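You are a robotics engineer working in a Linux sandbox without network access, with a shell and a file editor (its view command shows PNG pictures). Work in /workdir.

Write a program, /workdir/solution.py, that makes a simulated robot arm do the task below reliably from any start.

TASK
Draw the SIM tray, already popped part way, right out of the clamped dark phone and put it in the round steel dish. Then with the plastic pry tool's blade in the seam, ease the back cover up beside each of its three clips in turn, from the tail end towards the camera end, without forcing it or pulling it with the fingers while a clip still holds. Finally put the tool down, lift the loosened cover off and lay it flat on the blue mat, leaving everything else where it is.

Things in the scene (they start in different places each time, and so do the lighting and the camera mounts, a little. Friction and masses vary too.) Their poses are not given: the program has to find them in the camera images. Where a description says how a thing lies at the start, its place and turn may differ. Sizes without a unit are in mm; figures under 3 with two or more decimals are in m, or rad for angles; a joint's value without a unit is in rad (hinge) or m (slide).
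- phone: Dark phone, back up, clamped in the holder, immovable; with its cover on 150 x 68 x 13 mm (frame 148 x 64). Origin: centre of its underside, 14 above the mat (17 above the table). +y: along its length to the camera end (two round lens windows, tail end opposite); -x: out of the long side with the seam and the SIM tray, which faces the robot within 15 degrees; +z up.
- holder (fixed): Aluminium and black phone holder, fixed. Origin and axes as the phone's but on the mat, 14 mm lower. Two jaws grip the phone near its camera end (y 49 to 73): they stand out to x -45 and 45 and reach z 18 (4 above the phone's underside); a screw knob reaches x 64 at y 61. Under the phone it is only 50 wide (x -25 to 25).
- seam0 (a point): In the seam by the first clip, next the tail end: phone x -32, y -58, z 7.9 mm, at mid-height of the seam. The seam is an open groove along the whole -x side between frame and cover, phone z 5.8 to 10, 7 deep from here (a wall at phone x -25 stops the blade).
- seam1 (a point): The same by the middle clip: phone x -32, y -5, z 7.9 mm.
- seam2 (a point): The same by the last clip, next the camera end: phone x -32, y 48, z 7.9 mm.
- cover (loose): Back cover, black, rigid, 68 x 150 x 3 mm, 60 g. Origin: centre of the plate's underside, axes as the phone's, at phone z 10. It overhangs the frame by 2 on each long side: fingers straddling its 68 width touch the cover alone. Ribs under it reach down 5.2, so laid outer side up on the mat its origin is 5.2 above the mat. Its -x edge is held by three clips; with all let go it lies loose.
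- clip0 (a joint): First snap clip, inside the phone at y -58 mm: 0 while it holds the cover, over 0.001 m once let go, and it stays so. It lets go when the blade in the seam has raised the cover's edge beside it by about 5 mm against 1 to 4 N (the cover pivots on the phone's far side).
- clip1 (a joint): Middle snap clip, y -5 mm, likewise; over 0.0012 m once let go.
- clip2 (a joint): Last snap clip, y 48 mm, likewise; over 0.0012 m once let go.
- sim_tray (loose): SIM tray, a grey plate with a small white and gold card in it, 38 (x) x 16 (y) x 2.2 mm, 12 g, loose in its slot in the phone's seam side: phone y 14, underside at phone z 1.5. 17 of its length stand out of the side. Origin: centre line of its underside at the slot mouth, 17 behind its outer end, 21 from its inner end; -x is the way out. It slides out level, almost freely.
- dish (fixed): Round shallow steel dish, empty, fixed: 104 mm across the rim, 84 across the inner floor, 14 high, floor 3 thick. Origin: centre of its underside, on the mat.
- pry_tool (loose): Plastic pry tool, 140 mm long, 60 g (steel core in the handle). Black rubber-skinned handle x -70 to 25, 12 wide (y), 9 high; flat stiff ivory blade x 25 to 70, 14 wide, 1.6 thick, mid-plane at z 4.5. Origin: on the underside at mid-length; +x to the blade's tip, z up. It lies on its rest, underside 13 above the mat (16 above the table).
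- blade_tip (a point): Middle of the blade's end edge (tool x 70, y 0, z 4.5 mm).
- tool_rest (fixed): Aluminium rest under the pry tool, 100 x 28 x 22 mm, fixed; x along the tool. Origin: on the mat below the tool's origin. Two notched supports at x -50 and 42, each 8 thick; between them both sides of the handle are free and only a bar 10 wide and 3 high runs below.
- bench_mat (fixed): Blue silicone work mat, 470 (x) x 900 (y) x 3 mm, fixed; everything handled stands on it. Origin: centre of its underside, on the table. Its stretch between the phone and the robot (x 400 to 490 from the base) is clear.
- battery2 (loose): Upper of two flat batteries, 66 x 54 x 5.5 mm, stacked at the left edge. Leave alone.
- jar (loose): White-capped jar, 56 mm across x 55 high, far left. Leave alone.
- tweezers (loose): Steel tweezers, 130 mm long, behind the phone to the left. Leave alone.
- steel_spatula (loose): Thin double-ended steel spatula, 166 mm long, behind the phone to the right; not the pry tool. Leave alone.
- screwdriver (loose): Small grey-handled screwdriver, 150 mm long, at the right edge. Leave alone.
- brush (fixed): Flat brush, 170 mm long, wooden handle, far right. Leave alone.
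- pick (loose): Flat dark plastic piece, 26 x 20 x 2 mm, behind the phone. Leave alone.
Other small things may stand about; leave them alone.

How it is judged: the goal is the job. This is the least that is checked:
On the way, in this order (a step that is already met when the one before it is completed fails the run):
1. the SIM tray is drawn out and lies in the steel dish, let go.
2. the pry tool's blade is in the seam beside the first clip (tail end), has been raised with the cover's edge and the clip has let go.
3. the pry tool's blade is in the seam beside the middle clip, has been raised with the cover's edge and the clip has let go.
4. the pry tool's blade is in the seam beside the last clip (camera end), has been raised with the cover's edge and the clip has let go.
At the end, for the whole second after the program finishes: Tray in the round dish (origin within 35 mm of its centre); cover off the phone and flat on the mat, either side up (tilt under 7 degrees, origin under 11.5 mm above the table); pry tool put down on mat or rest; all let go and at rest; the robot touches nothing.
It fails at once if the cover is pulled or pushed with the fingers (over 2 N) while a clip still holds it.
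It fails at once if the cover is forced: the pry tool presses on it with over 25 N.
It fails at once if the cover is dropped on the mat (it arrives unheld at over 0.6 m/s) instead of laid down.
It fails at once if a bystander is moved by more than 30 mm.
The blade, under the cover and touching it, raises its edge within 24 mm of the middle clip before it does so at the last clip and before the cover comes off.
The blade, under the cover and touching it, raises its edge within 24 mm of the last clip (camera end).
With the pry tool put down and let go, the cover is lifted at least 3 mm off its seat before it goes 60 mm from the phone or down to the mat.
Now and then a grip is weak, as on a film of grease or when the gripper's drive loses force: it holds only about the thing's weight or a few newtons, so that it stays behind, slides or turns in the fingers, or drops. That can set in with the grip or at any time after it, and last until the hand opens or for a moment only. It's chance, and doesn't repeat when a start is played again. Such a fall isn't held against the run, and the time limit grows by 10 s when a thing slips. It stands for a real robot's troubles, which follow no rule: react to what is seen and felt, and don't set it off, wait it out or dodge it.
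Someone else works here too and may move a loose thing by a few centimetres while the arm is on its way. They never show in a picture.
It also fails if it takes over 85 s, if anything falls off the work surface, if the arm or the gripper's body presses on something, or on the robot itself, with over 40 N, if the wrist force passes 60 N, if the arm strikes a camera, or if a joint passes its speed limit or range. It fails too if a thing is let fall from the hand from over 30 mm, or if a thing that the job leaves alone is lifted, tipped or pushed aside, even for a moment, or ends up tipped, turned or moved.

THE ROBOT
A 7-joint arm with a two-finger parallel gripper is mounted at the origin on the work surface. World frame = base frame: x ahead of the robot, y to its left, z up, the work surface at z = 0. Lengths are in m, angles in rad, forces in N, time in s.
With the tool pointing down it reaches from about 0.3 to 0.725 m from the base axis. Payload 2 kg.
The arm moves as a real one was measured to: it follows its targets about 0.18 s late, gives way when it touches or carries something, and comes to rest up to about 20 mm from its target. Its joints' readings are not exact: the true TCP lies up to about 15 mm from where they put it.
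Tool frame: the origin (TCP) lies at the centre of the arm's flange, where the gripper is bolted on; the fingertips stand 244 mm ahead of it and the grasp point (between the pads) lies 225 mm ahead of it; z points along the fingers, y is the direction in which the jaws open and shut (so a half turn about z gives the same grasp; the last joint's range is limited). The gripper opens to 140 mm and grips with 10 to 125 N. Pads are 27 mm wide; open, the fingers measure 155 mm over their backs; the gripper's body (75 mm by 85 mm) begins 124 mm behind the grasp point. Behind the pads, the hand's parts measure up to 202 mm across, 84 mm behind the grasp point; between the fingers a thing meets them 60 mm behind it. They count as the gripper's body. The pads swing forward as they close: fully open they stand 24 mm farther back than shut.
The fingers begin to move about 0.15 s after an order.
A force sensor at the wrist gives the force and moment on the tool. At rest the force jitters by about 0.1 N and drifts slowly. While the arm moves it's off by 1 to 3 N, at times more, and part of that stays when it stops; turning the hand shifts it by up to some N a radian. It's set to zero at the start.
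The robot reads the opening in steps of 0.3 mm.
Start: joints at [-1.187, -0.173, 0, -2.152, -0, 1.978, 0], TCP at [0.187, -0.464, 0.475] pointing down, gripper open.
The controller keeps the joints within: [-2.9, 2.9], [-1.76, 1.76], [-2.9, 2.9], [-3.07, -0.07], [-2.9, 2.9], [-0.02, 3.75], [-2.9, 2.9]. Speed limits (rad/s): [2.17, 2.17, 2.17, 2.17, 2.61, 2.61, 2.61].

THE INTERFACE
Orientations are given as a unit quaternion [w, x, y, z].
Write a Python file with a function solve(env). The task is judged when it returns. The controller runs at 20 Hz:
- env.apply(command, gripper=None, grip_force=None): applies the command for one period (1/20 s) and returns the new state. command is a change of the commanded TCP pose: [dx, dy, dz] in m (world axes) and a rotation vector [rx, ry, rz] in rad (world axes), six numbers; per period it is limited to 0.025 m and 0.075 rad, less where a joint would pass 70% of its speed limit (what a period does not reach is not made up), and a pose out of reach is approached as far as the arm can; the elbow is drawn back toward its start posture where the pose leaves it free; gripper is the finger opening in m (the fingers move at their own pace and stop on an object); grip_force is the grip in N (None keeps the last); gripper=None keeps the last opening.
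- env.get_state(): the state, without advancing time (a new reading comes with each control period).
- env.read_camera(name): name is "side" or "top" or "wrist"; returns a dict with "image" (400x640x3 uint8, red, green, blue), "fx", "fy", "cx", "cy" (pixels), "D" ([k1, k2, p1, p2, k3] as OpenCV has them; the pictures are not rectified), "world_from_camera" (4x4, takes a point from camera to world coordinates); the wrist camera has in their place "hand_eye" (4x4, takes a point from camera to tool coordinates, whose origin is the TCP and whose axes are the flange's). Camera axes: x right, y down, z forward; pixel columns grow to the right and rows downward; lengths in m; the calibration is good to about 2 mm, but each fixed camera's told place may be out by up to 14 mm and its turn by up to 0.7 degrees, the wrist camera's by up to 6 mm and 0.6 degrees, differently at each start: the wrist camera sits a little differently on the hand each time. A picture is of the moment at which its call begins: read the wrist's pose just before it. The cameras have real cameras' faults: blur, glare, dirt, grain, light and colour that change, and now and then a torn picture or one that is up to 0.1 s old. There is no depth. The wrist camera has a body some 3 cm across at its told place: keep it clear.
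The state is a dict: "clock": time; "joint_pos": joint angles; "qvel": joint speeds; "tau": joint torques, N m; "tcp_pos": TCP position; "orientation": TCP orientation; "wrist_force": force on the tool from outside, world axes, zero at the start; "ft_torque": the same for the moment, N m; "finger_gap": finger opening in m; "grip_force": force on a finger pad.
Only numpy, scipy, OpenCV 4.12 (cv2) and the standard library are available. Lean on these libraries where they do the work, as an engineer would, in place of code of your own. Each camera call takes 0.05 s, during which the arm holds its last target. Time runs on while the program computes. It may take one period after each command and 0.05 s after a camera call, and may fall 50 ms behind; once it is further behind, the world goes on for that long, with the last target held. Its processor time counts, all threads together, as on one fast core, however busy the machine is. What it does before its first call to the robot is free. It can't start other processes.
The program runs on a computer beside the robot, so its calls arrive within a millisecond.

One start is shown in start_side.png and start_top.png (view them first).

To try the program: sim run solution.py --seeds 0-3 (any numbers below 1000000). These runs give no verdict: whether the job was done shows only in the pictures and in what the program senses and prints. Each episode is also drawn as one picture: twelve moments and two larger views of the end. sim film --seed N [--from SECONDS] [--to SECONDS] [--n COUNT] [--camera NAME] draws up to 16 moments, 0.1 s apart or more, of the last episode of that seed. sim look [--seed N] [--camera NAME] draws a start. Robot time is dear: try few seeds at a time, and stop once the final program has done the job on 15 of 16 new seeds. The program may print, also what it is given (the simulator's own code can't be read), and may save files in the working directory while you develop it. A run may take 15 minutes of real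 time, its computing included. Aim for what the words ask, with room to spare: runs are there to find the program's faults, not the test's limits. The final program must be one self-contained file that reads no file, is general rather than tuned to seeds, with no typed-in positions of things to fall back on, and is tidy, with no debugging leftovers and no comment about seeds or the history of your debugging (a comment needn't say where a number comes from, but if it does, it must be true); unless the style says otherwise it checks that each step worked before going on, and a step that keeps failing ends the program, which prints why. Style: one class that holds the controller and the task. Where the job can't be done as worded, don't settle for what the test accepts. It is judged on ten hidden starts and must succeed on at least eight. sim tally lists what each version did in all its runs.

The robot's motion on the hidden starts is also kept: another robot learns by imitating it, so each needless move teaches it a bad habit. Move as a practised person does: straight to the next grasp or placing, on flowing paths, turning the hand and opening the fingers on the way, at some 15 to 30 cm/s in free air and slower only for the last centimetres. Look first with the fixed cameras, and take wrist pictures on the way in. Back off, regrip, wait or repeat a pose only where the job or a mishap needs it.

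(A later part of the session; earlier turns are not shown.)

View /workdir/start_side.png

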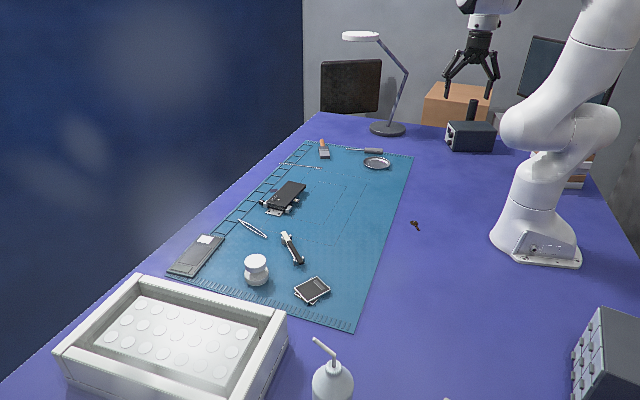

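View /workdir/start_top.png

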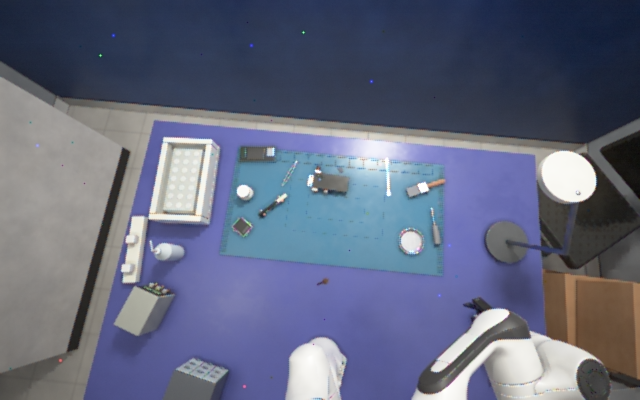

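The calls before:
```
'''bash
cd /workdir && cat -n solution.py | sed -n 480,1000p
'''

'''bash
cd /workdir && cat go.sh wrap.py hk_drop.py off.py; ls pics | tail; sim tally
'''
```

```text
   480	                moved = to_camera @ self.motion(step)
   481	                points, normals = self.outline(view, moved, corners)
   482	                points, normals = points[keep(points)], normals[keep(points)]
   483	                if len(points):
   484	                    pixels, slopes = self.pixel_slopes(view, moved, points, normals)
   485	                    offsets, trust, visible = self.edge_offsets(view, pixels, normals, reach)
   486	                    rows.append(np.c_[slopes, -np.ones(len(points)), offsets + step[6], trust, visible])
   487	            if not rows:
   488	                return np.eye(4), 0.0
   489	            if anchor:
   490	                view, to_camera = parts[0][:2]
   491	                pixels, slopes = self.pixel_slopes(view, to_camera @ self.motion(step), [anchor[0]] * 2, np.eye(2))
   492	                rows.append(np.c_[slopes, [0, 0], anchor[1] - pixels[0], [20, 20], [1, 1]])
   493	            rows = np.vstack(rows)
   494	            slopes, (misses, trust, visible) = rows[:, :7], rows[:, 7:].T
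   495	            change = np.zeros(7)
   496	            for scale in np.geomspace(reach, max(0.12 * reach, 0.5), 6):
   497	                weights = 2 * trust / (1 + ((misses - slopes @ change) / scale) ** 2) ** 2
   498	                change = np.linalg.solve(slopes.T @ (weights[:, None] * slopes) + np.diag(prior),
   499	                                         slopes.T @ (weights * misses) - prior * step)
   500	            step += change
   501	        agreeing = (np.abs(misses - slopes @ change) < 0.8) & (trust > 0.1)
   502	        return self.motion(step), agreeing.sum() / max(visible.sum(), 0.6 * len(rows))
   503	
   504	    def find_flash(self, view, expected, span):
   505	        """Pixel of the cover's white flash window within `span` of a world point, or None."""
   506	        seen = self.place(np.linalg.inv(view.pose), expected)
   507	        scale = view.lens[0, 0] / seen[2]
   508	        radius, half = 3 * MM * scale, int((span + 8 * MM) * scale)
   509	        centre = self.pixels(view, seen)
   510	        patch = cv2.getRectSubPix(np.ascontiguousarray(view.image[..., 0]), (2 * half + 1,) * 2, tuple(centre))
   511	        patch = cv2.GaussianBlur(patch, (0, 0), 1)
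   512	        size = int(2.3 * radius)
   513	        distance = np.hypot(*np.mgrid[-size:size + 1, -size:size + 1])
   514	        core = cv2.erode(patch, np.uint8(distance < 0.5 * radius))
   515	        surround = cv2.dilate(patch, np.uint8((distance > 1.6 * radius) & (distance <= size)))
   516	        stands_out = (np.float32(core) - surround)[size:-size, size:-size]
   517	        row, column = np.unravel_index(stands_out.argmax(), stands_out.shape)
   518	        if stands_out.max() < 25:
   519	            return None
   520	        blob = np.float32(patch[row:row + 2 * size + 1, column:column + 2 * size + 1])
   521	        moments = cv2.moments(np.maximum(blob - 0.6 * np.median(blob) - 0.4 * blob.max(), 0) * (distance < 1.6 * radius))
   522	        return centre - half + [column, row] + np.array([moments["m10"], moments["m01"]]) / moments["m00"]
   523	
   524	    def fit(self, view, pose, shape, spread, flash_span=7 * MM):
   525	        """Refine a thing's pose on its edges in a wrist picture; also gives the share that agrees."""
   526	        anchor = None
   527	        if shape.flash:
   528	            point = MM * np.array(shape.flash)
   529	            expected = self.place(pose, point)
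   530	            pixel = self.find_flash(view, expected, flash_span)
   531	            if pixel is not None:
   532	                anchor = point, pixel
   533	                eye, ray = view.pose[:3, 3], view.pose[:3, :3] @ np.linalg.solve(view.lens, np.r_[pixel, 1])
   534	                pose = self.pose(eye + ray * (expected[2] - eye[2]) / ray[2] - expected) @ pose
   535	        to_camera = np.linalg.inv(view.pose) @ pose
   536	        parts = [(view, to_camera, self.corners(boxes), lambda p, x=x: (p[:, 0] > x[0] * MM) & (p[:, 0] < x[1] * MM))
   537	                 for boxes, x in shape.solids]
   538	        motion, agreed = self.fit_edges(parts, spread, anchor)
   539	        return pose @ motion, agreed * (0.7 if shape.flash and not anchor else 1)
   540	
   541	    def calibrate(self, views):
   542	        """Correct the wrist camera's told mount so that the finger pads appear where they are."""
   543	        told, parts = self.told_hand_eye, []
   544	        for view, side in product(views, (-1, 1)):
   545	            y, z = view.gap / 2 / MM, self.fingertip(view.gap) / MM
   546	            pad = self.corners([(-13.5, 13.5, side * y, side * (y + 7.5), z - 65, z)])
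   547	            unmasked = SimpleNamespace(image=view.image, lens=view.lens, clear=np.ones_like(view.clear))
   548	            parts.append((unmasked, np.eye(4), self.place(np.linalg.inv(told), pad),
   549	                          lambda p, z=z: self.place(told, p)[:, 2] > (z - 38) * MM))
   550	        motion, agreed = self.fit_edges(parts, [3 * MM] * 3 + [0.004] * 3, reaches=(10, 6, 3, 2, 1.5))
   551	        if agreed > 0.4:
   552	            self.hand_eye = told @ np.linalg.inv(motion)
   553	        for view in views:
   554	            view.pose = view.hand @ self.hand_eye
   555	        return agreed > 0.4
   556	
   557	    def measure(self, name, locate, view=None):
   558	        """Locate a thing in wrist pictures until two of them agree, as a torn or stale one would not."""
   559	        found = []
   560	        for _ in range(5):
   561	            pose, agreed = locate(view or self.look())
   562	            view = None
   563	            if agreed > 0.5:
   564	                if any(np.linalg.norm(self.twist(pose, earlier) * [1, 1, 0.4, 0, 0, 0.06]) < 1.6 * MM
   565	                       for earlier in found):
   566	                    return pose
   567	                found.append(pose)
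   568	            self.tick()
   569	        raise RuntimeError(f"the {name} cannot be made out in the wrist pictures")
   570	
   571	    def overview(self, spot, yaw):
   572	        """Rise above a spot with the fingers wide open, to look for something that has gone astray."""
   573	        above = self.spot(self.pose([*spot[:2], self.mat_z], yaw), 15, 0, 95)
   574	        self.travel(above)
   575	        self.wait(lambda: self.here()[2] > self.mat_z + 45 * MM, 1.0)
   576	        self.gap = 0.14
   577	        self.wait(lambda: self.remaining() < 0.1 and self.state["finger_gap"] > 0.138, self.remaining() + 0.8)
   578	
   579	    def beside_phone(self, points, margin):
   580	        """Whether world points are more than `margin` mm clear of the phone, seen from above."""
   581	        x, y, _ = np.moveaxis(self.local(self.phone, points), -1, 0)
   582	        return (np.abs(x) > 34 + margin) | (np.abs(y) > 75 + margin)
   583	
   584	    # ------------------------------------------------------------------ finding the things
   585	
   586	    def survey(self):
   587	        """Find phone, tool and dish roughly with the fixed cameras."""
   588	        views = [self.look("top"), self.look("side")]
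   589	        found = []
   590	
   591	        def allowed(places):
   592	            apart = [np.linalg.norm(places - pose[:3, 3], axis=-1) > 0.09 for pose in found]
   593	            return np.all([np.linalg.norm(places, axis=-1) < self.REACH + 0.03, *apart], axis=0)
   594	
   595	        for name, pattern, height, turn, least in (("phone", self.PHONE_PATTERN, 22, 18, 0.4),
   596	                                                   ("pry tool", self.TOOL_PATTERN, 19, 64, 0.3),
   597	                                                   ("dish", self.DISH_PATTERN, 9, 0, 0.25)):
   598	            yaws = np.radians(np.linspace(-turn, turn, 2 * round(turn / 7) + 1))
   599	            pose, score = self.match(views, pattern, [0.55, 0, self.mat_z + height * MM], [0.22, 0.45], yaws,
   600	                                     4 * MM, allowed)
   601	            if score < least:
   602	                raise RuntimeError(f"the fixed cameras do not show the {name}")
   603	            found.append(pose)
   604	        self.phone, self.tool, self.dish = found
   605	        self.phone[2, 3], self.tool[2, 3], self.dish[2, 3] = self.mat_z + MM * np.array([14, 13, 0])
   606	        self.overhead = views[0], self.phone[:2, 3].copy()
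   607	
   608	    def locate_phone(self, view):
   609	        """The phone's pose. Its height is the known one, unless the picture plainly says otherwise."""
   610	        yaws = self.yaw_of(self.phone) + np.radians([-6, -3, 0, 3, 6])
   611	        pose, _ = self.match([view], self.PHONE_PATTERN, self.phone[:3, 3] + [0, 0, 11 * MM], 40 * MM, yaws, 3 * MM)
   612	        pose[2, 3] = self.phone[2, 3]
   613	        level, agreed = self.fit(view, pose, self.PHONE_SHAPE, self.LEVEL)
   614	        if agreed < 0.6:
   615	            free, better = self.fit(view, level, self.PHONE_SHAPE, self.ANY_HEIGHT)
   616	            if better > 0.75 and abs(free[2, 3] - level[2, 3]) > 4 * MM:
   617	                return free, better
   618	        return level, agreed
   619	
   620	    def approach_phone(self):
   621	        """Come to just above the tray, calibrating the wrist camera and locating the phone on the way."""
   622	        self.gap = 0.14
   623	        self.travel(self.spot(self.phone, -53.5, 8, 65))
   624	        self.run(0.7)
   625	        passing = self.look()
   626	        rough, agreed = self.locate_phone(passing)
   627	        if agreed > 0.4:
   628	            self.phone[:2] = rough[:2]
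   629	            self.aim(self.spot(self.phone, -53.5, 8, 65), 0.55)
   630	        self.run(0.15)
   631	        view = self.look()
   632	        if not self.calibrate([passing, view]):
   633	            raise RuntimeError("the finger pads cannot be made out in the wrist pictures")
   634	        self.tick()
   635	        self.phone = self.measure("phone", self.locate_phone, view)
   636	        self.overhead_error = np.r_[self.phone[:2, 3] - self.overhead[1], self.phone[2, 3] - 14 * MM - self.mat_z]
   637	        self.mat_z += self.overhead_error[2]
   638	        self.tool[:3, 3] += self.overhead_error
   639	        self.dish[:3, 3] += self.overhead_error
   640	
   641	    def locate_dish(self, view):
   642	        pattern = [(*patch[:4], 1) for patch in self.DISH_PATTERN]
   643	        pose, _ = self.match([view], pattern, self.dish[:3, 3] + [0, 0, 13 * MM], 16 * MM, [0.0], 2 * MM, hidden=0.6)
   644	        pose[2, 3] = self.dish[2, 3]
   645	        return self.fit(view, pose, self.DISH_SHAPE, self.LEVEL)
   646	
   647	    def resting_heights(self, tool):
   648	        """Heights at which the tool can lie level at that place: on the mat and perhaps on its rest."""
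   649	        at_home = self.tool_home is None or abs(self.local(self.tool_home, tool[:3, 3])[1]) < 6
   650	        return [self.mat_z, self.mat_z + 13 * MM] if at_home else [self.mat_z]
   651	
   652	    def locate_tool(self, view, span=50 * MM, turn=15):
   653	        """The tool's pose: on its rest, on the mat, or else propped up on something."""
   654	        yaws = self.yaw_of(self.tool) + np.radians(np.arange(-turn, turn + 1, 5))
   655	        pose, score = self.match([view], self.TOOL_PATTERN, self.tool[:3, 3] + [0, 0, 6 * MM], span, yaws, 2.5 * MM)
   656	        if score < 0.55:
   657	            return pose, 0.0
   658	        pose[2, 3] = self.tool[2, 3]
   659	        fits = [self.fit(view, pose, self.TOOL_SHAPE, self.ANY_HEIGHT)]
   660	        if abs(fits[0][0][2, 3] - pose[2, 3]) > 4 * MM or fits[0][1] < 0.8:
   661	            fits += [self.fit(view, self.along_sight(view, fits[0][0], self.mat_z + height), self.TOOL_SHAPE,
   662	                              self.ANY_HEIGHT) for height in (0, 13 * MM)]
   663	        pose, agreed = max(fits, key=lambda fit: fit[1])
   664	        for height in self.resting_heights(pose):
   665	            if -4 * MM < pose[2, 3] - height < 5.5 * MM:
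   666	                return self.along_sight(view, pose, height), agreed
   667	        return pose, agreed
   668	
   669	    def along_sight(self, view, pose, height):
   670	        """A pose slid along the camera's line of sight to a height."""
   671	        sight = pose[:3, 3] - view.pose[:3, 3]
   672	        return self.pose(sight * (height - pose[2, 3]) / sight[2]) @ pose
   673	
   674	    # ------------------------------------------------------------------ the SIM tray
   675	
   676	    def tray_end_in_slot(self, view):
   677	        """Phone x, in mm, of the tray's outer end if it is still in the slot, else None."""
   678	        foreign = self.plan_view(view, self.phone @ self.pose(MM * np.array([-100, 14, 3.7])), (62, 60), MM)[0]
   679	        outward = foreign[55:66].mean(0)[::-1] > 0.5
   680	        end = -38 - np.argmin(outward)
   681	        return end if -71 < end < -44 else None
   682	
   683	    def locate_fallen_tray(self, view):
   684	        def allowed(places):
   685	            x, y, _ = np.moveaxis(self.local(self.tool, places), -1, 0)
   686	            return (self.beside_phone(places, 6) & ((np.abs(x) > 80) | (np.abs(y) > 20))
   687	                    & (np.linalg.norm(places - self.dish[:3, 3], axis=-1) > 55 * MM))
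   688	
   689	        yaws = self.yaw_of(self.phone) + np.radians(np.arange(-90, 90, 7.5))
   690	        centre = np.r_[self.lost_at[:2], self.mat_z + 2 * MM]
   691	        pose, score = self.match([view], self.TRAY_PATTERN, centre, 0.09, yaws, 2 * MM, allowed)
   692	        pose[2, 3] = self.mat_z
   693	        return self.fit(view, pose, self.TRAY_SHAPE, self.LEVEL) if score > 0.55 else (pose, 0.0)
   694	
   695	    def draw_tray(self, end):
   696	        """Pinch the last 9 mm of the tray, whose end is at phone x `end`, and draw it out."""
   697	        self.gap, self.tray_end, self.tray_ahead = 30 * MM, end, 23.5
   698	        if self.descend(self.spot(self.phone, end - 4.5, 14, -2.5), 3.0, 1.3 * MM):
   699	            self.lost_at = self.here()
   700	            raise RuntimeError("the fingers met something on their way down to the tray")
   701	        self.grasp("tray", 16 * MM, 20)
   702	        self.shift(self.phone[:3, 0] * (-82 - self.local(self.phone, self.goal[:3])[0]) * MM, 0.8)
   703	        self.run(0.45)
   704	        self.held.needs_force = False
   705	        self.run(0.2)
   706	
   707	    def pick_up_tray(self, tray):
   708	        """Pinch the tray where it lies on the mat, keeping the fingers clear of the phone."""
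   709	        fingers = self.corners([(-13.5, 13.5, -21, 21, 0, 0)])
   710	        for ahead in (0, 12, -12, 22, -22):
   711	            if self.beside_phone(self.place(tray, fingers - [ahead * MM, 0, 0]), 2).all():
   712	                break
   713	        else:
   714	            raise RuntimeError("the tray lies too close to the phone to be picked up")
   715	        self.gap, self.tray_ahead = 26 * MM, ahead
< truncated lines 237-278 >
...----------------------------- the pry tool
   758	
   759	    def search_tool(self):
   760	        self.overview(self.tool[:3, 3], self.yaw_of(self.tool))
   761	        self.tool = self.measure("pry tool", lambda view: self.locate_tool(view, 0.11, 70))
   762	
   763	    def approach_tool(self):
   764	        """Come to just above the tool's handle, locating it on the way."""
   765	        self.travel(self.spot(self.tool, -10, 0, 45), self.mat_z + 50 * MM)
   766	        self.wait(lambda: self.here()[2] > self.mat_z + 30 * MM, 1.0)
   767	        self.gap = 70 * MM
   768	        for left in (0.35, 0.1):
   769	            self.run(left)
   770	            seen, agreed = self.locate_tool(self.look())
   771	            if agreed > 0.5:
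   772	                self.tool[:2] = seen[:2]
   773	                above = self.spot(self.tool, -10, 0, 45)
   774	                self.aim(above, 0.25 + 12 * np.linalg.norm((above - self.goal)[:2]) + abs(above[3] - self.goal[3]))
   775	                self.run(0.12)
   776	                break
   777	        self.tool = self.measure("pry tool", self.locate_tool)
   778	
   779	    def tool_lies_level(self):
   780	        return np.isclose(self.tool[2, 3], self.resting_heights(self.tool)).any()
   781	
   782	    def take_tool(self):
   783	        """Grip the tool's handle and see where the blade then is in the hand."""
   784	        try:
   785	            self.approach_tool()
   786	        except RuntimeError:
   787	            self.search_tool()
   788	            self.approach_tool()
   789	        if self.tool_home is None:
   790	            self.tool_home = self.tool.copy()
   791	        depth = -6 if self.beside_phone(self.place(self.tool, [-10 * MM, 0, 0]), 15) else 2
   792	        depth = max(depth, (self.mat_z - self.tool[2, 3]) / MM + 1.3)
   793	        self.gap, self.tool_in_hand = 26 * MM, None
   794	        if self.descend(self.spot(self.tool, -10, 0, depth)):
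   795	            if self.here()[2] > self.tool[2, 3] + 4 * MM:
   796	                raise RuntimeError("the fingers met something on their way down to the tool")
   797	            self.shift([0, 0, MM], 0.2)
   798	        self.grasp("pry tool", 12 * MM, 50)
   799	        view, fingers = self.look(), self.pose(self.goal[:3], *self.goal[3:])
   800	        x, _, z = self.local(fingers, self.tool[:3, 3]) * MM
   801	        seen, agreed = self.fit(view, fingers @ self.pose([x, 0, z]), self.TOOL_SHAPE, self.LEVEL)
   802	        if agreed > 0.35:
   803	            x = self.local(fingers, seen[:3, 3])[0] * MM
   804	        self.tool_in_hand = self.pose([x, 0, z])
   805	        self.blade_in_hand = self.place(self.tool_in_hand, MM * np.array([70, 0, 4.5]))
   806	        if not self.tool_lies_level():
   807	            raise RuntimeError("the pry tool lay askew and must be put straight first")
   808	
   809	    def blade(self):
   810	        """The blade's tip in the phone's frame, mm."""
   811	        here = self.here()
   812	        return self.local(self.phone, self.place(self.pose(here[:3], *here[3:]), self.blade_in_hand))
   813	
   814	    def blade_spot(self, x, y, z):
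   815	        """The spot that brings the blade's tip to x, y, z mm in the phone's frame."""
   816	        return self.spot(self.phone, *(np.array([x, y, z]) - self.blade_in_hand / MM))
   817	
   818	    def correct_blade(self, axis, touching):
   819	        """Correct the blade's place in the hand, as its tip touches something at a known place."""
   820	        self.blade_in_hand[axis] += (touching - self.blade()[axis]) * MM
   821	        drift = self.blade_in_hand - self.place(self.tool_in_hand, MM * np.array([70, 0, 4.5]))
   822	        if np.abs(drift).max() > 9 * MM:
   823	            raise RuntimeError("the pry tool has shifted in the fingers")
   824	
   825	    def enter_seam(self, y):
   826	        """Slide the blade into the seam until it touches the back wall, which shows that it is in."""
   827	        self.travel(self.blade_spot(self.OUTSIDE_X, y, self.ENTRY_Z), self.mat_z + 36 * MM, skirt=True)
   828	        self.run(0.6)
   829	        if self.press([0, 0, -1], 5.0, 1.2 * MM):
   830	            raise RuntimeError("the pry tool met something on its way to the seam")
   831	        for _ in range(5):
   832	            self.aim(self.blade_spot(self.WALL_X + 3.5, y, self.ENTRY_Z), 1.7)
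   833	            self.run(1.35)
   834	            blocked = self.press(self.phone[:3, 0], 1.3)
   835	            if blocked and self.blade()[0] > self.WALL_X - 4.8:
   836	                self.correct_blade(0, self.WALL_X + self.GIVE)
   837	                return
   838	            if blocked:
   839	                self.correct_blade(2, self.blade()[2] - 2.4)
   840	            else:
   841	                self.aim(self.blade_spot(self.WALL_X, y, self.SEAM_Z - 4), 0.9)
   842	                if not self.press([0, 0, -1], 1.3):
   843	                    break
   844	                self.correct_blade(2, self.ON_COVER_Z - self.GIVE)
   845	                self.shift([0, 0, 1.5 * MM], 0.3)
   846	            self.shift(self.phone[:3, 0] * (self.OUTSIDE_X + 3 - self.blade()[0]) * MM, 0.6)
   847	            self.run(0.2)
   848	            self.aim(self.blade_spot(self.OUTSIDE_X + 3, y, self.ENTRY_Z), 0.5)
   849	            self.run()
   850	        raise RuntimeError("the blade does not find the seam")
   851	
   852	    def ease_clip(self, y):
   853	        """Raise the cover's edge beside a clip, then set the blade down on the seam's floor.
   854	
   855	        A clip gives too little force to feel it let go. Meeting the floor at the expected height
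   856	        shows that the tool has not turned in the fingers, so that the edge did rise in full.
   857	        """
   858	        for _ in range(3):
   859	            sliding = abs(self.blade()[1] - y) > 5
   860	            self.aim(self.blade_spot(self.PRY_X, y, self.SEAM_Z), 0.95 if sliding else 0.3)
   861	            self.run(0.1)
   862	            rest = np.mean(self.forces, axis=0)
   863	            self.aim(self.blade_spot(self.PRY_X, y, self.RAISED_Z), 0.9)
   864	            if self.press([0, 0, 1], 8.0, rest=rest):
   865	                raise RuntimeError("the cover's edge does not give")
   866	            self.wait(lambda: self.blade()[2] > self.RAISED_Z - 0.7, 0.6)
   867	            raised = self.blade()[2]
   868	            self.aim(self.blade_spot(self.PRY_X, y, self.FLOOR_Z - 2.8), 1.2)
   869	            self.run(0.95)
   870	            if not self.press([0, 0, -1], 1.4):
   871	                raise RuntimeError("the pry tool turns in the fingers")
   872	            lift = raised - self.blade()[2]
   873	            self.correct_blade(2, self.FLOOR_Z - self.GIVE)
   874	            if lift > self.RAISED_Z - self.FLOOR_Z - 0.8:
   875	                return
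   876	        raise RuntimeError("the cover's edge cannot be raised far enough")
   877	
   878	    def put_tool_down(self):
   879	        """Draw the blade clear of the phone and lay the tool back where it was found."""
   880	        self.held.needs_force = False
   881	        x, y, z = self.blade()
   882	        if self.OUTSIDE_X + 2 < x < 0 and abs(y) < 85 and z < 20:
   883	            self.aim(self.blade_spot(x, y, self.SEAM_Z if self.FLOOR_Z - 1 < z < 20 else z), 0.35)
   884	            self.shift(self.phone[:3, 0] * (self.OUTSIDE_X - x) * MM, 0.65, 0.05)
   885	            self.run(0.25)
   886	        home = self.spot(self.tool_home @ np.linalg.inv(self.tool_in_hand), 0, 0, 0)
   887	        if np.linalg.norm((self.goal - home)[:2]) > 3 * MM:
   888	            self.travel(home + [0, 0, 14 * MM, 0, 0, 0], self.mat_z + 36 * MM, skirt=True)
   889	            self.run(0.25)
   890	        self.set_down(home, 26 * MM)
   891	        self.tool, self.tool_in_hand = self.tool_home.copy(), None
   892	
   893	    def pry_cover(self):
   894	        """Ease the clips that still hold, tail end first, and put the tool down."""
   895	        if self.held:
   896	            self.put_tool_down()
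   897	        if self.lost_at is not None and self.tool_in_hand is not None:
   898	            fallen = self.pose(self.lost_at[:3], self.lost_at[3]) @ self.tool_in_hand
   899	            if np.linalg.norm(fallen[:2, 3] - self.tool[:2, 3]) > 10 * MM or not self.clips_left:
   900	                self.tool = self.pose([*fallen[:2, 3], self.mat_z + 6 * MM], self.lost_at[3])
   901	                self.search_tool()
   902	        self.lost_at = None
   903	        ends = self.place(self.tool, np.outer([-70, 0, 70], [MM, 0, 0]))
   904	        if not self.clips_left and self.tool_lies_level() and self.beside_phone(ends, 20).all():
   905	            return
   906	        self.take_tool()
   907	        if self.clips_left:
   908	            self.enter_seam(self.clips_left[0])
   909	        while self.clips_left:
   910	            self.ease_clip(self.clips_left[0])
   911	            self.clips_left.pop(0)
   912	        self.put_tool_down()
   913	
   914	    # ------------------------------------------------------------------ the cover
   915	
   916	    def free_place(self):
   917	        """The nearest place on the mat with room for the cover and the fingers that hold it."""
   918	        view, _ = self.overhead
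   919	        cell, cells = 4 * MM, np.array([70, 110])
   920	        frame = self.pose([*self.overhead[1], self.mat_z + 8 * MM])
   921	        foreign, _, green = self.plan_view(view, frame, cells, cell)
   922	        green = cv2.medianBlur(np.float32(green), 5)
   923	        taken = np.uint8((cv2.GaussianBlur(foreign, (0, 0), 1) > 0.45) | (green < 0.3 * np.percentile(green, 75)))
   924	        x, y = np.meshgrid(*(self.phone[i, 3] + cell * np.arange(-cells[i], cells[i] + 1) for i in (0, 1)))
   925	        places = np.dstack([x, y, np.full_like(x, self.mat_z)])
   926	        along, across, _ = np.moveaxis(self.local(self.tool, places), -1, 0)
   927	        taken[~self.beside_phone(places, 12) | (np.abs(along) < 72) & (np.abs(across) < 15)] = 1
   928	        options = []
   929	        for yaw in (self.yaw_of(self.phone), 0.0):
   930	            footprint = self.stencil([(-34, 34, -75, 75, 0), (-50, 50, -14, 14, 0)], yaw, cell, 24)[0]
   931	            blocked = cv2.dilate(taken, footprint, borderType=cv2.BORDER_CONSTANT, borderValue=1)
   932	            room = cell * cv2.distanceTransform(1 - blocked, cv2.DIST_L2, 3)
   933	            cost = np.hypot(x - self.phone[0, 3], y - self.phone[1, 3]) + 15 * np.maximum(18 * MM - room, 0)
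   934	            cost += 0.1 * (x > self.phone[0, 3]) + 0.1 * abs(yaw - self.yaw_of(self.phone))
   935	            cost[(room == 0) | (np.hypot(x, y) > self.REACH - 0.03) | (np.hypot(x, y) < 0.36)] = np.inf
   936	            best = np.unravel_index(cost.argmin(), cost.shape)
   937	            options.append((cost[best], self.pose(places[best] + [0, 0, 5.2 * MM], yaw)))
   938	        cost, pose = min(options, key=lambda option: option[0])
   939	        if np.isinf(cost):
   940	            raise RuntimeError("there is no room for the cover on the mat")
   941	        return pose
   942	
   943	    def locate_stray_cover(self, view, near):
   944	        """The cover's pose after a slip: on the phone, on the mat, or leaning from one to the other."""
   945	        results = []
   946	        leans = [(0, 0, 0), (24, 0, 0), (29, 0, 0), (12, -0.33, 0), (12, 0.33, 0), (12, 0, -0.15), (12, 0, 0.15)]
   947	        for (height, pitch, roll), turn in product(leans, np.radians([-14, -7, 0, 7, 14])):
   948	            height = self.mat_z + max(height, 5.2) * MM
   949	            start = self.pose([*near[:2, 3], height], self.yaw_of(near) + turn, pitch, roll)
   950	            results.append(self.fit(view, start, self.COVER_SHAPE, self.ANY_TILT, 70 * MM))
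   951	        pose, agreed = max(results, key=lambda result: result[1])
   952	        for height in (5.2 * MM, 24 * MM):
   953	            level = self.along_sight(view, self.pose(pose[:3, 3], self.yaw_of(pose)), self.mat_z + height)
   954	            level, as_well = self.fit(view, level, self.COVER_SHAPE, self.LEVEL)
   955	            if abs(pose[2, 3] - level[2, 3]) < 3.5 * MM and pose[2, 2] > np.cos(0.1) and as_well > agreed - 0.15:
   956	                return level, as_well
   957	        return pose, agreed
   958	
   959	    def approach_cover(self, turn):
   960	        """Come to just above the cover, on its seat or wherever it was lost, and locate it."""
   961	        if self.lost_at is not None:
   962	            fallen = self.pose(self.lost_at[:3], self.lost_at[3] - turn)
   963	            moved = np.linalg.norm(fallen[:2, 3] - self.cover[:2, 3]) > 5 * MM
   964	        if self.lost_at is None or not moved:
   965	            self.travel(self.spot(self.cover, 0, 0, 42, turn))
   966	            self.wait(lambda: self.here()[2] > self.mat_z + 40 * MM, 1.0)
   967	            self.gap = 0.1
   968	            self.run(0.15)
   969	            try:
   970	                return self.measure("cover", lambda view: self.fit(view, self.cover, self.COVER_SHAPE, self.LEVEL))
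   971	            except RuntimeError:
   972	                fallen = self.cover
   973	        self.overview(fallen[:3, 3], self.yaw_of(fallen) + turn)
   974	        return self.measure("cover", lambda view: self.locate_stray_cover(view, fallen))
   975	
   976	    def move_cover(self):
   977	        """Lift the cover by its long edges, lay it on the mat and see that it lies flat there."""
   978	        if self.cover is None:
   979	            self.cover, self.lost_at = self.phone @ self.pose([0, 0, 10 * MM]), None
   980	        turn = np.copysign(np.pi / 2, self.goal[3] - self.yaw_of(self.cover))
   981	        depth = -4 - (self.TIP - self.fingertip(68 * MM)) / MM
   982	        if self.held and self.held.slack:
   983	            self.set_down(self.held.taken, 82 * MM)
   984	        elif not self.held:
   985	            self.cover, self.lost_at = self.approach_cover(turn), None
   986	            if np.isclose(self.cover[2, 3], self.mat_z + 5.2 * MM):
   987	                return
   988	            if self.here()[2] > self.cover[2, 3] + 55 * MM:
   989	                self.travel(self.spot(self.cover, 0, 0, 40, turn))
   990	                self.run(0.3)
   991	        if not self.held:
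   992	            self.gap = 82 * MM
   993	            if self.descend(self.spot(self.cover, 0, 0, depth, turn), 3.0):
   994	                self.shift([0, 0, 3 * MM], 0.3)
   995	            self.grasp("cover", 68 * MM, 20)
   996	            self.shift([0, 0, 8 * MM], 0.6)
   997	        place = self.free_place()
   998	        self.run(0.45)
   999	        self.travel(self.spot(place, 0, 0, depth + 14, turn), self.mat_z + 36 * MM)
  1000	        self.wait(lambda: np.linalg.norm((self.here() - self.held.taken)[:2]) > 3 * MM, 1.0)
```

```text
cat solution.py wrap.py $HOOK > dev.py
for s in "$@"; do sim run dev.py --seeds $s | grep -v -E "^1 run|printed:"; mv d/run_* d/r$s.pkl; done

import pickle as _pk, time as _tm, traceback as _tb
class _Env:
    def __init__(s, e): s.e = e; s.log = []; s.pics = []
    def get_state(s): return s.e.get_state()
    def apply(s, c, gripper=None, grip_force=None):
        gripper, grip_force = HOOK(s, gripper, grip_force)
        r = s.e.apply(c, gripper=gripper, grip_force=grip_force); s.log.append((r, np.array(c), gripper)); return r
    def read_camera(s, n):
        st = s.e.get_state(); r = s.e.read_camera(n); s.pics.append((n, st, r)); return r
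def HOOK(s, g, f): return g, f
class Dev(PhoneOpener):
    def correct_blade(s, a, t): print('   %.1f blade' % s.now, a, np.round(s.blade(), 1), np.round(s.forces[-1] - s.forces[0], 1)); super().correct_blade(a, t)
    def measure(s, n, l, v=None):
        A = []
        def l2(v): r = l(v); A.append(round(float(r[1]), 2)); return r
        try: p = super().measure(n, l2, v)
        finally: print('   %.1f %s' % (s.now, n), A, end=' ')
        print(np.round(p[:3, 3] * 1e3, 1), np.round(Rotation.from_matrix(p[:3, :3]).as_euler('ZYX', True), 1)); return p
    def descend(s, spot, *a):
        r = super().descend(spot, *a)
        if r or np.abs(s.here() - spot)[:3].max() > .001: print('   %.1f descend' % s.now, r, np.round((s.here() - spot)[:3] * 1e3, 1))
        return r
def solve(env):
    np.set_printoptions(precision=4, suppress=True, linewidth=160)
    e = _Env(env)
    try: e.o = Dev(e); e.o.do_job()
    except Exception: print(_tb.format_exc())
    _pk.dump((e.log, e.pics), open('d/run_%d.pkl' % int(_tm.time() * 1000), 'wb'))
import os
_dr={'t0':None,'done':0}
def HOOK(s,g,f):
    o=s.o;h=o.held
    if _dr['t0'] is None and h and h.name==WHAT and COND(o): _dr['t0']=o.now;_dr['w']=h.width;print('   >>> emulated drop at %.1f'%o.now)
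    if _dr['t0'] is not None and o.now<_dr['t0']+.3: return _dr['w']+.006,f
    return g,f
from u import *
import importlib,solution
from solution import PhoneOpener,MM
class Fake:
    def __init__(s,pics): s.pics=pics;s.i=0
    def get_state(s): return s.pics[s.i][1]
    def read_camera(s,n): return s.pics[s.i][2]
def load(f):
    log,pics=pickle.load(open(f,'rb'));e=Fake(pics);v=PhoneOpener(e)
    def dv(i): e.i=i;return v.look(pics[i][0])
    return v,dv,pics,log
def draw(v,w,pose,shape,S=2,col=(255,0,0),img=None):
    if img is None: img=cv2.resize(w.image,None,fx=S,fy=S,interpolation=cv2.INTER_CUBIC)
    tc=np.linalg.inv(w.pose)@pose
    for b,x in shape.solids:
        for p in v.pixels(w,v.place(tc,v.outline(w,tc,v.corners(b))[0])): cv2.circle(img,tuple(np.int32((p+.5)*S*16-8)),12,col,-1,cv2.LINE_AA,4)
    return img
def fmt(v,p): return '%s %.2f'%(np.round(p[:3,3]*1e3,1),np.degrees(v.yaw_of(p)))
look_3.png
look_4.png
look_5.png
look_6.png
look_7.png
look_8.png
look_9.png
part_0_0.png
part_1_7.png
part_2_7.png
versions 1-3: 16 runs
version 4, dev.py: 1 runs, on seeds 0; peak wrist force 7 N, highest fall 2 mm, largest shift of a thing to be left alone 0 mm
version 5, dev.py: 2 runs, on seeds 1,3; peak wrist force 8 N, highest fall 0 mm, largest shift of a thing to be left alone 0 mm
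version 6, dev.py: 9 runs, on seeds 1-4,6,8-9,11-12; peak wrist force 10 N, highest fall 0 mm, largest shift of a thing to be left alone 0 mm
version 7, dev.py: 2 runs, on seeds 1,3; peak wrist force 25 N, highest fall 2 mm, largest shift of a thing to be left alone 0 mm
version 8, dev.py: 1 runs, on seeds 1; peak wrist force 4 N, highest fall 2 mm, largest shift of a thing to be left alone 0 mm
version 9, dev.py: 1 runs, on seeds 1; peak wrist force 4 N, highest fall 2 mm, largest shift of a thing to be left alone 0 mm
version 10, dev.py: 3 runs, on seeds 2,4,6; peak wrist force 6 N, highest fall 1 mm, largest shift of a thing to be left alone 0 mm
version 11, dev.py: 4 runs, on seeds 5,7,9,11; peak wrist force 7 N, highest fall 2 mm, largest shift of a thing to be left alone 0 mm
version 12, dev.py: 2 runs, on seeds 5,11; peak wrist force 4 N, highest fall 0 mm, largest shift of a thing to be left alone 0 mm
version 13, dev.py: 1 runs, on seeds 12; peak wrist force 14 N, highest fall 29 mm, largest shift of a thing to be left alone 2 mm
version 14, dev.py: 1 runs, on seeds 13; peak wrist force 12 N, highest fall 2 mm, largest shift of a thing to be left alone 0 mm
version 15, dev.py: 1 runs, on seeds 8; peak wrist force 3 N, highest fall 11 mm, largest shift of a thing to be left alone 0 mm
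The program as it stands hasn't run.
```

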